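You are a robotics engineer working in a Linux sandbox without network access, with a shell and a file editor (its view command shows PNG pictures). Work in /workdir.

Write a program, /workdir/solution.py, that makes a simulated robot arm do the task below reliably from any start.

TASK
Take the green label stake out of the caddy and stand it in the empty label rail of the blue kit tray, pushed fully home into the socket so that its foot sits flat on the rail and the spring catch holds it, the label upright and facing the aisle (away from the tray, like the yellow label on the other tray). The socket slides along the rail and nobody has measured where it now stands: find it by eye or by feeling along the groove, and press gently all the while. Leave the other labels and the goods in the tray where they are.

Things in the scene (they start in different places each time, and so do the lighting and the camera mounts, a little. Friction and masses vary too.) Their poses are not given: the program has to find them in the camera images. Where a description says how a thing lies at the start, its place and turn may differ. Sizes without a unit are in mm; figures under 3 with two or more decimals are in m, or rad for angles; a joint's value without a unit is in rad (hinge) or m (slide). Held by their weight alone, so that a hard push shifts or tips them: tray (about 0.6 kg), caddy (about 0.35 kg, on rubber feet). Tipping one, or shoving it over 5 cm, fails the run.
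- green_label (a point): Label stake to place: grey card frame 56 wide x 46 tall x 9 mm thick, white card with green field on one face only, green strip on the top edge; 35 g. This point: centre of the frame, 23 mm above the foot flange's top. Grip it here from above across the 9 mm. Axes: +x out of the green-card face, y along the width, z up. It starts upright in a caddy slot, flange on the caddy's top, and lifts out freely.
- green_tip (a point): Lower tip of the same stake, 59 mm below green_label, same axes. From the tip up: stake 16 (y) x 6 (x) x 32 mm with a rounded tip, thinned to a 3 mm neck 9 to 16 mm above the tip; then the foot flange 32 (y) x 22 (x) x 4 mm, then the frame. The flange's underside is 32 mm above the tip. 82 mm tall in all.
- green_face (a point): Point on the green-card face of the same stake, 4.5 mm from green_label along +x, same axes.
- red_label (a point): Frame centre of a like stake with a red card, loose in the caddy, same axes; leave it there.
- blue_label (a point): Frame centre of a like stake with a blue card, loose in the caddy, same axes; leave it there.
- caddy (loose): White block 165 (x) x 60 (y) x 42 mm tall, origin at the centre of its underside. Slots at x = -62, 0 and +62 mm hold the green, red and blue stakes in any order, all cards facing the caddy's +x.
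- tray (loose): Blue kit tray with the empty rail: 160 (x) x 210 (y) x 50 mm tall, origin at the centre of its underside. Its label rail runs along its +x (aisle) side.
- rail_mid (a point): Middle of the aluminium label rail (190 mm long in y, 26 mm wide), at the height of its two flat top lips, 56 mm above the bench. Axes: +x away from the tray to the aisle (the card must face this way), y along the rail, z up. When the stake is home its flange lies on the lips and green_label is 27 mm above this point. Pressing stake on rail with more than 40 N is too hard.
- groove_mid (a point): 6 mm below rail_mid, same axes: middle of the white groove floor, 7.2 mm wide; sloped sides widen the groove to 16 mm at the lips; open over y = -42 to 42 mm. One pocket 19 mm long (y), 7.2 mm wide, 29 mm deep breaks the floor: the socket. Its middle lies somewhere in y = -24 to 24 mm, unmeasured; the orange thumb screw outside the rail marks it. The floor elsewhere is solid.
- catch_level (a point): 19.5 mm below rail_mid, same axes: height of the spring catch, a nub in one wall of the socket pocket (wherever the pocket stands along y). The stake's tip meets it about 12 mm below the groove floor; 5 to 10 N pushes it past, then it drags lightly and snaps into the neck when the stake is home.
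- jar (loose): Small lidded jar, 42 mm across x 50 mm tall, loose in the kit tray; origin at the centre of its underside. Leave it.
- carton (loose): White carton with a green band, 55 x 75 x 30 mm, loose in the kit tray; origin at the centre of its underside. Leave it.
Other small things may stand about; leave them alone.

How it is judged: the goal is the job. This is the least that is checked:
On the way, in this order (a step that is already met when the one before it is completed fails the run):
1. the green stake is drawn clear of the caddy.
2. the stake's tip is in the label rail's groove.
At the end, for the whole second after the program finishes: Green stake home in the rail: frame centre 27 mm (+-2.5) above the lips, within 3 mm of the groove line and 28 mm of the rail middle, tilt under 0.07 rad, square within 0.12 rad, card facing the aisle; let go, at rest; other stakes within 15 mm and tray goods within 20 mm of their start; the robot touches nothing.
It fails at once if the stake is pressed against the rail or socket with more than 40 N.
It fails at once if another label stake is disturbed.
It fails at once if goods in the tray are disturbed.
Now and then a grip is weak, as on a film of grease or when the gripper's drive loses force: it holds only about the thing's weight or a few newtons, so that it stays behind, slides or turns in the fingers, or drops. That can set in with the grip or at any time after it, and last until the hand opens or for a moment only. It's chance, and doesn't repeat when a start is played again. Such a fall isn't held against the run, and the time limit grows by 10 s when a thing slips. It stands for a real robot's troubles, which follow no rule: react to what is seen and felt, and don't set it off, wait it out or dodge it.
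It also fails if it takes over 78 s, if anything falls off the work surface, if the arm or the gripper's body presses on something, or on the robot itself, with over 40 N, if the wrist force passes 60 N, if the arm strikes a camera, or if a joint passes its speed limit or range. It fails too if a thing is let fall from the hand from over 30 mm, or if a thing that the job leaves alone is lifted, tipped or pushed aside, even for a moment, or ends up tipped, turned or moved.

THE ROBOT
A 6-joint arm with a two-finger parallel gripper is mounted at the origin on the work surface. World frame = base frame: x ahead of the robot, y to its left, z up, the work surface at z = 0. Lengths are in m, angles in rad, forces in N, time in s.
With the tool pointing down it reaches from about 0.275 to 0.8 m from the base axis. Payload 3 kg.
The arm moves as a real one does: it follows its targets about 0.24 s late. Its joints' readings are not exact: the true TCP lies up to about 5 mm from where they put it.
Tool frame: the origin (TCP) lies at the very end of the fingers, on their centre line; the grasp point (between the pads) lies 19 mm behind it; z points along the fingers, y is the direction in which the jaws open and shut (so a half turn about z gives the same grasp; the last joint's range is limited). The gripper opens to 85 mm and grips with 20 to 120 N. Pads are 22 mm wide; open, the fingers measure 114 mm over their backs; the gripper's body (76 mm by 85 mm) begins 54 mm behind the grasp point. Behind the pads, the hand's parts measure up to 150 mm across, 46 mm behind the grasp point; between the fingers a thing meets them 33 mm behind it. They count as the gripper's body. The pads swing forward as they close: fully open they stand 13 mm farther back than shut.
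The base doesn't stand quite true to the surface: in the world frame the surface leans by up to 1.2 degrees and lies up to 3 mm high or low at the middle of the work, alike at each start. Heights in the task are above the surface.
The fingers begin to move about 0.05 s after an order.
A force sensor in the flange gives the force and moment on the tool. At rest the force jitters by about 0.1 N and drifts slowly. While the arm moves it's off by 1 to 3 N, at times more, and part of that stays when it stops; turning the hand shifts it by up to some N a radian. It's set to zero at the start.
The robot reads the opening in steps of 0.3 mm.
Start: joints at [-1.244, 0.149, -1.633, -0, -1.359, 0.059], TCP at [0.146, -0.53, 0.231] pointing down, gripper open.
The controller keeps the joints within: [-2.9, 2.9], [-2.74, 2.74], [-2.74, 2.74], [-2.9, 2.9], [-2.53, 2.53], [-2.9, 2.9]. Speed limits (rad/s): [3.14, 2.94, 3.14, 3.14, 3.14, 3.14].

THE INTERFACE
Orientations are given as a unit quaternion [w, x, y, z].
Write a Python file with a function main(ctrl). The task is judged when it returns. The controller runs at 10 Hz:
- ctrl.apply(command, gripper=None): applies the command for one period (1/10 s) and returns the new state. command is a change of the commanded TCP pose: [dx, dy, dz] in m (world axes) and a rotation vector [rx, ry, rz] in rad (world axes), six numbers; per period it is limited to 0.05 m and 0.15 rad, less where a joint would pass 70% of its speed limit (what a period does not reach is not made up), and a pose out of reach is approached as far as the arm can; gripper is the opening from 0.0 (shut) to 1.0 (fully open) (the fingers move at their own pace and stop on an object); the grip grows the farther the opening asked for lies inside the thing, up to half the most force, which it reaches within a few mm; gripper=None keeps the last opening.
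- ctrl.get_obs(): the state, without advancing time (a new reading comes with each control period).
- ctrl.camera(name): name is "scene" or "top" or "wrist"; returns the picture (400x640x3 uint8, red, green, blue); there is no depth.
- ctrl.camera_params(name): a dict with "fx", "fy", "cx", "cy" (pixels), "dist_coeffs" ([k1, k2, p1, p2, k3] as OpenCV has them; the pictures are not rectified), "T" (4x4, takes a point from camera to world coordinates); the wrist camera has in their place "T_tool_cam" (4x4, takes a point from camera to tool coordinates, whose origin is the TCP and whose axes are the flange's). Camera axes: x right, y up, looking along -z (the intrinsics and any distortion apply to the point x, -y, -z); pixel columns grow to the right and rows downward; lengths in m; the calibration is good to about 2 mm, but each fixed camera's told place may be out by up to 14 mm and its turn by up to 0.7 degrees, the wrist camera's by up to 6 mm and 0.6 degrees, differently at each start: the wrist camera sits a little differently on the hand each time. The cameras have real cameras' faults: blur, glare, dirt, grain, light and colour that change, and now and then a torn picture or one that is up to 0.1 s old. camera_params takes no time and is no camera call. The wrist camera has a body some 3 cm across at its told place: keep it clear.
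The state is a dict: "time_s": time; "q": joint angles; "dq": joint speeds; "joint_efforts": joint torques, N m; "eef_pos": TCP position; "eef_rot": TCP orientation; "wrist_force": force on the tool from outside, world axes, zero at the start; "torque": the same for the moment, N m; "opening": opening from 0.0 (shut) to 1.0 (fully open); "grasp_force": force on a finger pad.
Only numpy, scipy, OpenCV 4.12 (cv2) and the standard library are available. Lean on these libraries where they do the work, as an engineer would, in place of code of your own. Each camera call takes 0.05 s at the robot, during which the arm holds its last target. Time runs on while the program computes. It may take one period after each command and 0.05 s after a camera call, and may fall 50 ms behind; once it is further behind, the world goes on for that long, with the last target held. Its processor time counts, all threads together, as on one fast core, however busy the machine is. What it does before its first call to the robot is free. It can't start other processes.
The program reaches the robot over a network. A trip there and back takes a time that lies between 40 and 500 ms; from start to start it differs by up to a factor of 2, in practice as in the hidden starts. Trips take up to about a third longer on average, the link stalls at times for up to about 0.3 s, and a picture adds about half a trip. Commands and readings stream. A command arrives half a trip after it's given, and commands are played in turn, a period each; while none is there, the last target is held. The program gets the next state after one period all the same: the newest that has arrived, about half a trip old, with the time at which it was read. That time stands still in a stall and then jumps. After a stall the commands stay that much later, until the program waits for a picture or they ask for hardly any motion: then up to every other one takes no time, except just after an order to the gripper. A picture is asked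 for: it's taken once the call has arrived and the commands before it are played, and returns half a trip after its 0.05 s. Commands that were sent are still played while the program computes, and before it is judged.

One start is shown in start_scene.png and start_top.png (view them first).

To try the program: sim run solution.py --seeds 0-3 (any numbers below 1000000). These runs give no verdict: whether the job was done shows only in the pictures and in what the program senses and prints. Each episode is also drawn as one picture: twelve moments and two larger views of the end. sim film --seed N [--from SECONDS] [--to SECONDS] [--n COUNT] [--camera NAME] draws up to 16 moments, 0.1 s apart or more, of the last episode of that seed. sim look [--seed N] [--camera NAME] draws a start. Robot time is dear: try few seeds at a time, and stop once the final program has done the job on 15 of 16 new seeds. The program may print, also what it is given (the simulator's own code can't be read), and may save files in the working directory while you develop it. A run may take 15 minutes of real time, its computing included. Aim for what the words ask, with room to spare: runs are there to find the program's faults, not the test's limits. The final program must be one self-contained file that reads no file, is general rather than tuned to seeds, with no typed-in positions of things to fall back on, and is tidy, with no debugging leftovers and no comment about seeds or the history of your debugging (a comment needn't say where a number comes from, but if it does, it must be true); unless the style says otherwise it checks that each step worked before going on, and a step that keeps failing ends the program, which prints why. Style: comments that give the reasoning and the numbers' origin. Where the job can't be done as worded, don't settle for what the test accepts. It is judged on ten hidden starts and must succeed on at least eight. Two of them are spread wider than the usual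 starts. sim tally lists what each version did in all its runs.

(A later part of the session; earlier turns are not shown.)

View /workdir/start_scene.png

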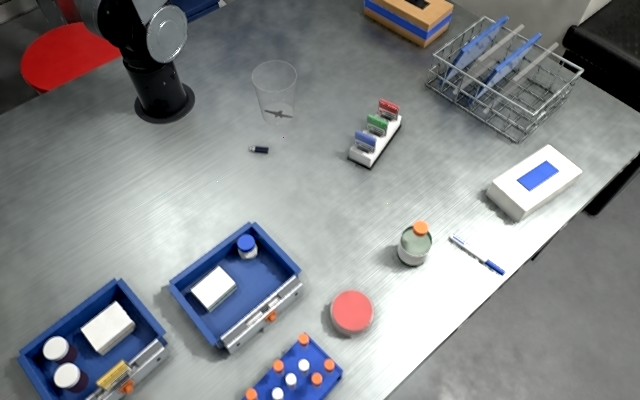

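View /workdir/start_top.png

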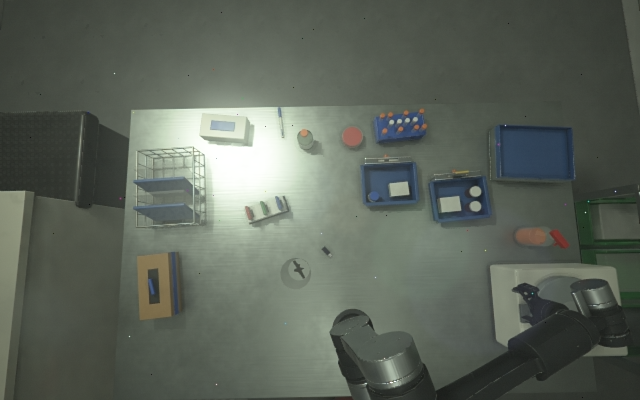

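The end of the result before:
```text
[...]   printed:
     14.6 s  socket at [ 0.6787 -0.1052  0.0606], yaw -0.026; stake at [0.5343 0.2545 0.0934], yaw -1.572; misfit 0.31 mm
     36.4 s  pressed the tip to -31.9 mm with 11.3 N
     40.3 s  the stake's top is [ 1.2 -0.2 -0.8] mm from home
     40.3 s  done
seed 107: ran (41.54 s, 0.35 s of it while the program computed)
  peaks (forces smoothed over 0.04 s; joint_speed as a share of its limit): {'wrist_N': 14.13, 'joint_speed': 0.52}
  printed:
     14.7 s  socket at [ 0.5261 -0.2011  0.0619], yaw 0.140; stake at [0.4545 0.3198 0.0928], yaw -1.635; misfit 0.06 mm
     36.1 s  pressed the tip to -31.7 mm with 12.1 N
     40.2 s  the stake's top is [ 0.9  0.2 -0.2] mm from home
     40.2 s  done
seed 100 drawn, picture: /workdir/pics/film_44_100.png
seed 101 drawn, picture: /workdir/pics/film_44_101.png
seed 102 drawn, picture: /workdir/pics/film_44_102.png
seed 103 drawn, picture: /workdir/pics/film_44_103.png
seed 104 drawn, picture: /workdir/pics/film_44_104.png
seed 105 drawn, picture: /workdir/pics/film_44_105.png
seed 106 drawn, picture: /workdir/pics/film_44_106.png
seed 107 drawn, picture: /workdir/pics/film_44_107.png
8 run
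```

```bash
cd /workdir; python3 - <<'E'
import cv2,numpy as np
ims=[cv2.imread(f'pics/film_44_{s}.png') for s in (102,104)]
cv2.imwrite('m1.png',cv2.resize(np.hstack(ims),None,fx=.83,fy=.83,interpolation=cv2.INTER_AREA))
E
sim film --seed 104 --from 17 --to 25 --n 12 --camera wrist; sim film --seed 102 --from 9 --to 21 --n 12 --camera scene
```

View /workdir/m1.png

```text
picture: /workdir/pics/part_1_104.png
picture: /workdir/pics/part_2_102.png
```

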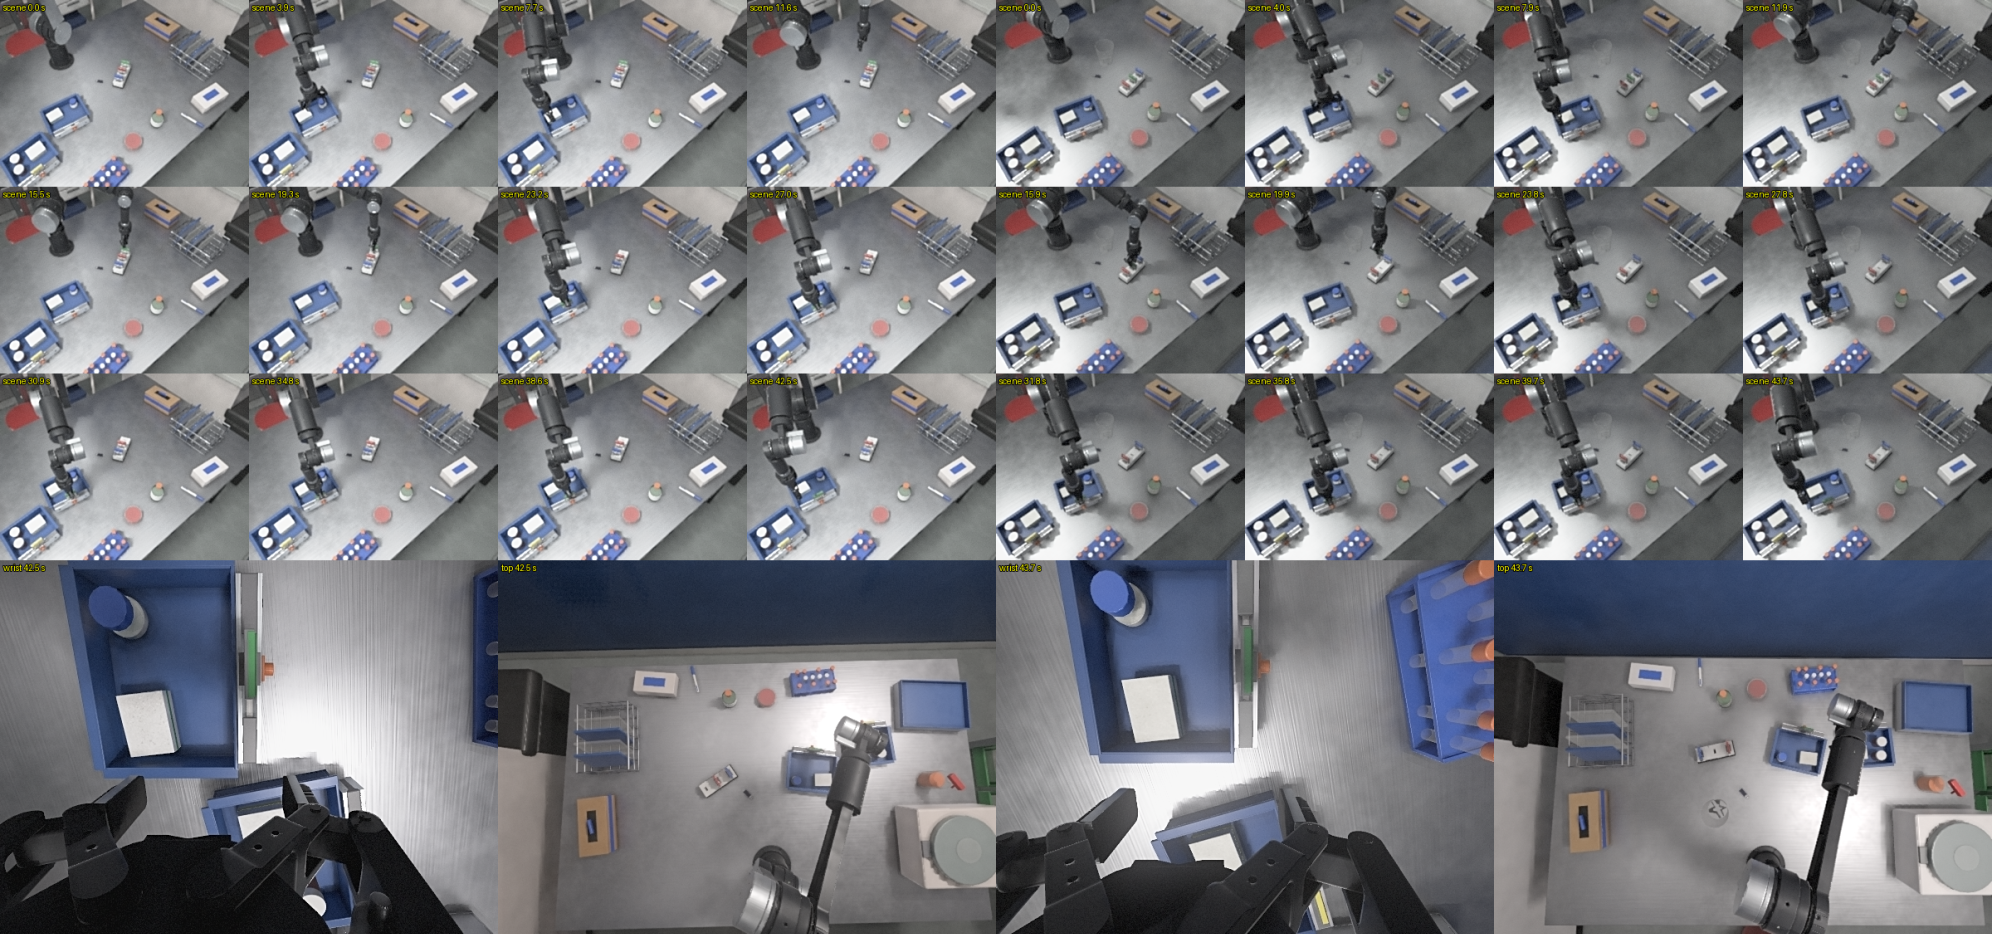

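View /workdir/pics/part_1_104.png

```bash
cd /workdir; sim run solution.py --seeds 108-115
```

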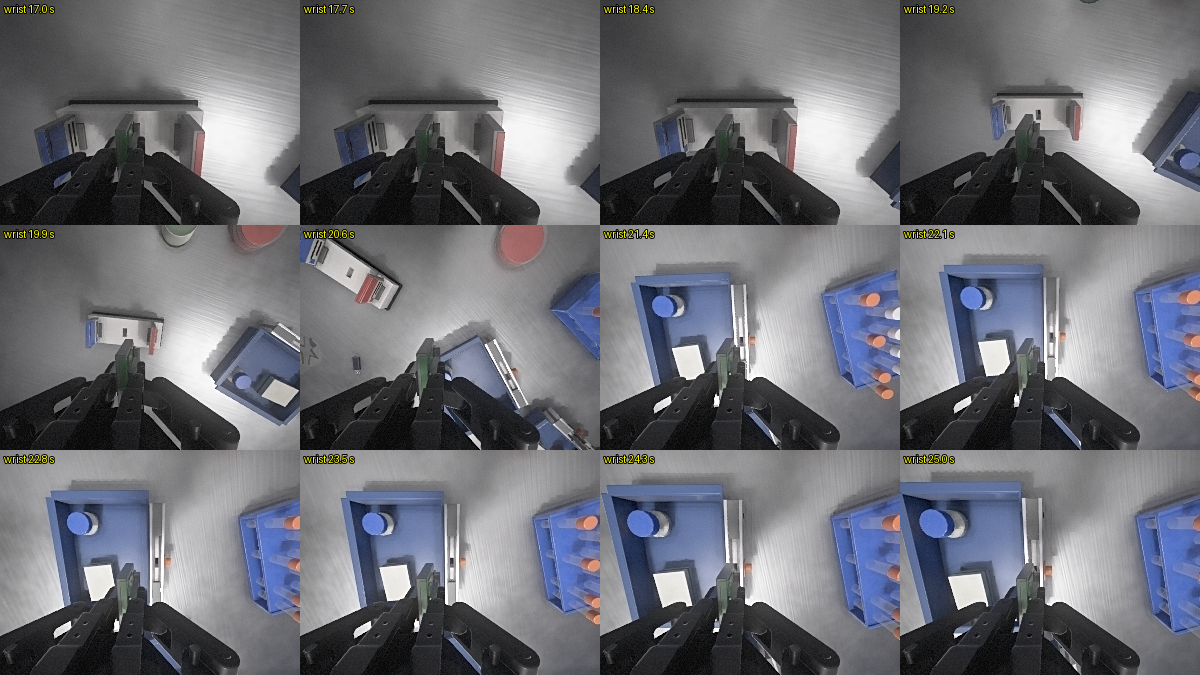

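```text
seed 108: ran (40.64 s, 0.32 s of it while the program computed)
  peaks (forces smoothed over 0.04 s; joint_speed as a share of its limit): {'wrist_N': 13.63, 'joint_speed': 0.51}
  printed:
     14.3 s  socket at [ 0.5633 -0.0963  0.0607], yaw -0.097; stake at [0.3874 0.1945 0.0943], yaw -1.319; misfit 0.25 mm
     35.3 s  pressed the tip to -32.0 mm with 11.9 N
     39.3 s  the stake's top is [ 1.  -0.2 -0.8] mm from home
     39.3 s  done
seed 109: ran (40.73 s, 0.28 s of it while the program computed)
  peaks (forces smoothed over 0.04 s; joint_speed as a share of its limit): {'wrist_N': 13.61, 'joint_speed': 0.44}
  printed:
     14.3 s  socket at [ 0.5463 -0.1959  0.0628], yaw -0.110; stake at [0.4176 0.2202 0.0941], yaw -1.072; misfit 0.20 mm
     35.6 s  pressed the tip to -32.7 mm with 12.1 N
     39.4 s  the stake's top is [ 1.  -0.1 -0.1] mm from home
     39.4 s  done
seed 110: ran (39.47 s, 0.18 s of it while the program computed)
  peaks (forces smoothed over 0.04 s; joint_speed as a share of its limit): {'wrist_N': 13.26, 'joint_speed': 0.45}
  printed:
     14.1 s  socket at [ 0.5786 -0.0817  0.0599], yaw -0.005; stake at [0.4376 0.3147 0.0936], yaw -1.269; misfit 0.26 mm
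     34.3 s  pressed the tip to -30.6 mm with 11.3 N
     38.1 s  the stake's top is [ 1.1 -0.4 -1.6] mm from home
     38.1 s  done
seed 111: ran (42.46 s, 0.38 s of it while the program computed)
  peaks (forces smoothed over 0.04 s; joint_speed as a share of its limit): {'wrist_N': 12.56, 'joint_speed': 0.53}
  printed:
     14.9 s  socket at [ 0.6275 -0.18    0.0629], yaw 0.089; stake at [0.4644 0.3027 0.0934], yaw -1.845; misfit 0.21 mm
     37.3 s  pressed the tip to -32.8 mm with 11.9 N
     41.1 s  the stake's top is [ 1.4 -0.4 -2.4] mm from home
     41.1 s  done
seed 112: ran (40.44 s, 0.33 s of it while the program computed)
  peaks (forces smoothed over 0.04 s; joint_speed as a share of its limit): {'wrist_N': 11.4, 'joint_speed': 0.56}
  printed:
     14.1 s  socket at [ 0.6157 -0.201   0.0614], yaw -0.296; stake at [0.5628 0.2282 0.0929], yaw -2.249; misfit 0.29 mm
     35.3 s  pressed the tip to -32.0 mm with 11.3 N
     39.1 s  the stake's top is [ 1.   0.2 -0.2] mm from home
     39.1 s  done
seed 113: ran (40.86 s, 0.33 s of it while the program computed)
  peaks (forces smoothed over 0.04 s; joint_speed as a share of its limit): {'wrist_N': 12.98, 'joint_speed': 0.42}
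  printed:
     14.9 s  socket at [ 0.6215 -0.1548  0.0615], yaw 0.062; stake at [0.5238 0.3503 0.0935], yaw -0.945; misfit 0.29 mm
     35.8 s  pressed the tip to -30.9 mm with 11.6 N
     39.5 s  the stake's top is [ 1.2 -0.7 -1.3] mm from home
     39.5 s  done
seed 114: ran (40.25 s, 0.52 s of it while the program computed)
  peaks (forces smoothed over 0.04 s; joint_speed as a share of its limit): {'wrist_N': 16.44, 'joint_speed': 0.44}
  printed:
     13.9 s  socket at [ 0.4981 -0.1214  0.0619], yaw 0.118; stake at [0.3759 0.2538 0.0943], yaw -0.709; misfit 0.39 mm
     35.0 s  pressed the tip to -32.1 mm with 13.1 N
     38.9 s  the stake's top is [ 1.2 -0.3 -0.1] mm from home
     38.9 s  done
seed 115: ran (41.58 s, 0.3 s of it while the program computed)
  peaks (forces smoothed over 0.04 s; joint_speed as a share of its limit): {'wrist_N': 12.69, 'joint_speed': 0.52}
  printed:
     14.8 s  socket at [ 0.6234 -0.2048  0.061 ], yaw 0.187; stake at [0.4124 0.2818 0.0933], yaw -1.639; misfit 0.24 mm
     36.4 s  pressed the tip to -31.1 mm with 11.8 N
     40.2 s  the stake's top is [ 0.9 -0.2 -0.9] mm from home
     40.2 s  done
seed 108 drawn, picture: /workdir/pics/film_52_108.png
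seed 109 drawn, picture: /workdir/pics/film_52_109.png
seed 110 drawn, picture: /workdir/pics/film_52_110.png
seed 111 drawn, picture: /workdir/pics/film_52_111.png
seed 112 drawn, picture: /workdir/pics/film_52_112.png
seed 113 drawn, picture: /workdir/pics/film_52_113.png
seed 114 drawn, picture: /workdir/pics/film_52_114.png
seed 115 drawn, picture: /workdir/pics/film_52_115.png
8 run
```

```bash
cd /workdir; python3 - <<'E'
import cv2,numpy as np,glob
fs=sorted(glob.glob('pics/film_44_*')+glob.glob('pics/film_52_*'))
ims=[cv2.imread(f) for f in fs]
a=[np.vstack([i[675:1000,130:370], i[0:225,30:270], i[450:675,930:1170]]) for i in ims]
cv2.imwrite('m1.png',np.vstack([np.hstack(a[:8]),np.hstack(a[8:])]))
E
sim tally solution.py; grep -n -i -E "seed|debug|#HELD|#JOB|open\(" solution.py
```

View /workdir/m1.png

```text
versions 1-1: 2 runs
version 2, e1.py: 2 runs, on seeds 1-2; peak wrist force 1 N, highest fall 0 mm, largest shift of a thing to be left alone 0 mm
version 3, e2.py: 1 runs, on seeds 3; peak wrist force 23 N, highest fall 0 mm, largest shift of a thing to be left alone 3 mm
version 4, dev.py: 6 runs, on seeds 4-9; peak wrist force 23 N, highest fall 0 mm, largest shift of a thing to be left alone 4 mm
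version 5, dev.py: 6 runs, on seeds 10-15; peak wrist force 20 N, highest fall 0 mm, largest shift of a thing to be left alone 4 mm
version 6, dev.py: 8 runs, on seeds 14,16-22; peak wrist force 22 N, highest fall 0 mm, largest shift of a thing to be left alone 4 mm
version 7, dev.py: 6 runs, on seeds 16,23-27; peak wrist force 28 N, highest fall 0 mm, largest shift of a thing to be left alone 3 mm
version 8, f1.py: 1 runs, on seeds 26; peak wrist force 62 N, highest fall 2 mm, largest shift of a thing to be left alone 6 mm
version 9, f1.py: 1 runs, on seeds 26; peak wrist force 18 N, highest fall 0 mm, largest shift of a thing to be left alone 9 mm
version 10, f2.py: 1 runs, on seeds 28; peak wrist force 1 N, highest fall 0 mm, largest shift of a thing to be left alone 0 mm
version 11, f2.py: 1 runs, on seeds 28; peak wrist force 16 N, highest fall 72 mm, largest shift of a thing to be left alone 3 mm
version 12, f2.py: 1 runs, on seeds 28; peak wrist force 12 N, highest fall 18 mm, largest shift of a thing to be left alone 2 mm
version 13, solution.py as it stands: 16 runs, on seeds 100-115; peak wrist force 16 N, highest fall 0 mm, largest shift of a thing to be left alone 3 mm
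```

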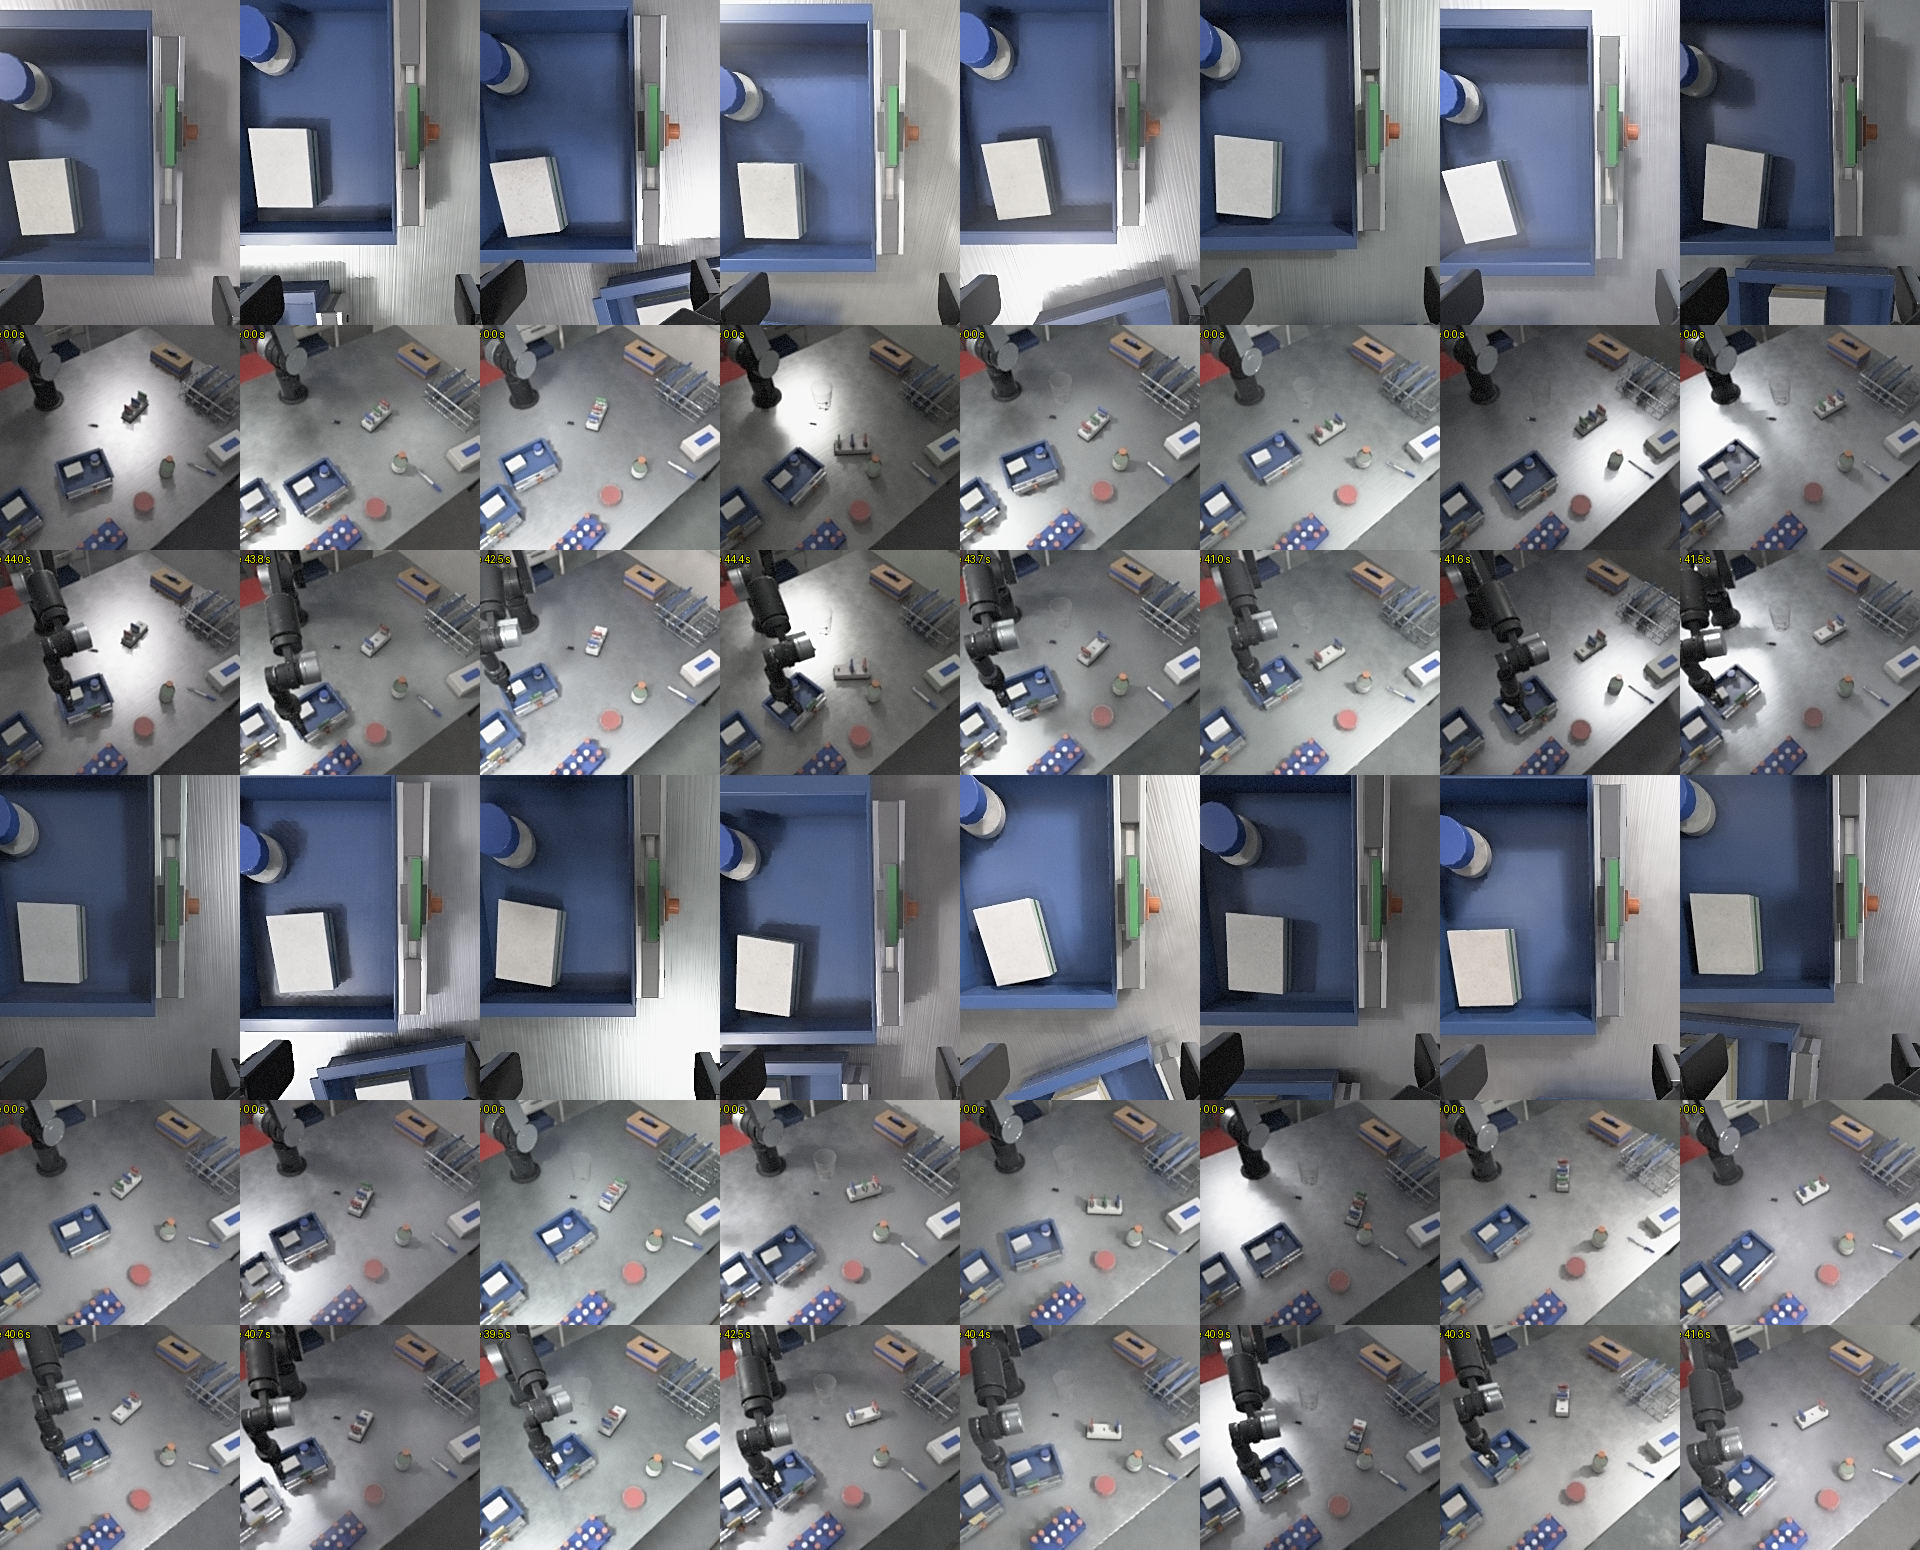

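```bash
cd /workdir; cp solution.py tested.py; python3 - <<'E'
import ast
s=open('solution.py').read()
def rep(a,b):
    global s
    assert a in s,a
    s=s.replace(a,b)
rep('(in wrist pictures or force readings)',"(in pictures or the arm's readings)")
rep("rough places (to 1-2 cm)","rough places (to about 2 cm)")
rep("the screw's knob (measured: 14 mm across, 23 mm out, 16 mm down).","the screw's knob, 14 mm across and 23 mm out (measured). Its depth of 16 mm\n    # is an estimate, which does no harm as every view is taken square to the rail.")
rep("# The tallest things about are 0.16 m high (measured). Looking at a stake from this far keeps the\n# open fingers above them, and so does carrying the tip this high over the other stakes.",
    "# The glass and the bottle near the caddy are up to 0.16 m high (measured). Looking at a stake from\n# this far keeps the open fingers above that, and so does lifting the tip this high over the others.")
rep("for: however late the readings are, the push stays well below the 40 N allowed.","for, which bounds the push however late the readings are.")
rep("# The tip drops in from about 2 mm off the socket's middle, hence the 4 mm steps.","# The pocket leaves 1.5 mm each way and the tip's rounding some more, hence the 4 mm steps.")
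rep("# The views give the height to about 2 mm.","# The views give the height to 2 or 3 mm.")
open('solution.py','w').write(s)
def code(f):
    t=ast.parse(open(f).read())
    for n in ast.walk(t):
        if isinstance(n,(ast.Module,ast.FunctionDef,ast.ClassDef)) and ast.get_docstring(n): n.body[0].value.value=''
    return ast.dump(t)
print('same code:',code('solution.py')==code('tested.py'))
E
sim run solution.py --seeds 116-117; sim tally solution.py | tail -2
```

```text
same code: True
seed 116: ran (41.11 s, 0.32 s of it while the program computed)
  peaks (forces smoothed over 0.04 s; joint_speed as a share of its limit): {'wrist_N': 15.28, 'joint_speed': 0.49}
  printed:
     14.8 s  socket at [ 0.5018 -0.1047  0.0608], yaw 0.266; stake at [0.5656 0.3055 0.0939], yaw -1.256; misfit 0.19 mm
     35.6 s  pressed the tip to -30.4 mm with 13.3 N
     39.8 s  the stake's top is [ 1.  -0.5  0.7] mm from home
     39.8 s  done
seed 117: ran (42.79 s, 0.34 s of it while the program computed)
  peaks (forces smoothed over 0.04 s; joint_speed as a share of its limit): {'wrist_N': 11.79, 'joint_speed': 0.45}
  printed:
     15.3 s  socket at [ 0.7028 -0.1358  0.0599], yaw -0.086; stake at [0.4711 0.3375 0.0931], yaw -1.676; misfit 0.37 mm
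     37.7 s  pressed the tip to -30.4 mm with 11.2 N
     41.5 s  the stake's top is [ 1.4 -0.  -0. ] mm from home
     41.5 s  done
seed 116 drawn, picture: /workdir/pics/film_54_116.png
seed 117 drawn, picture: /workdir/pics/film_54_117.png
2 run
version 13, solution.py: 16 runs, on seeds 100-115; peak wrist force 16 N, highest fall 0 mm, largest shift of a thing to be left alone 3 mm
version 14, solution.py as it stands: 2 runs, on seeds 116-117; peak wrist force 15 N, highest fall 0 mm, largest shift of a thing to be left alone 3 mm
```

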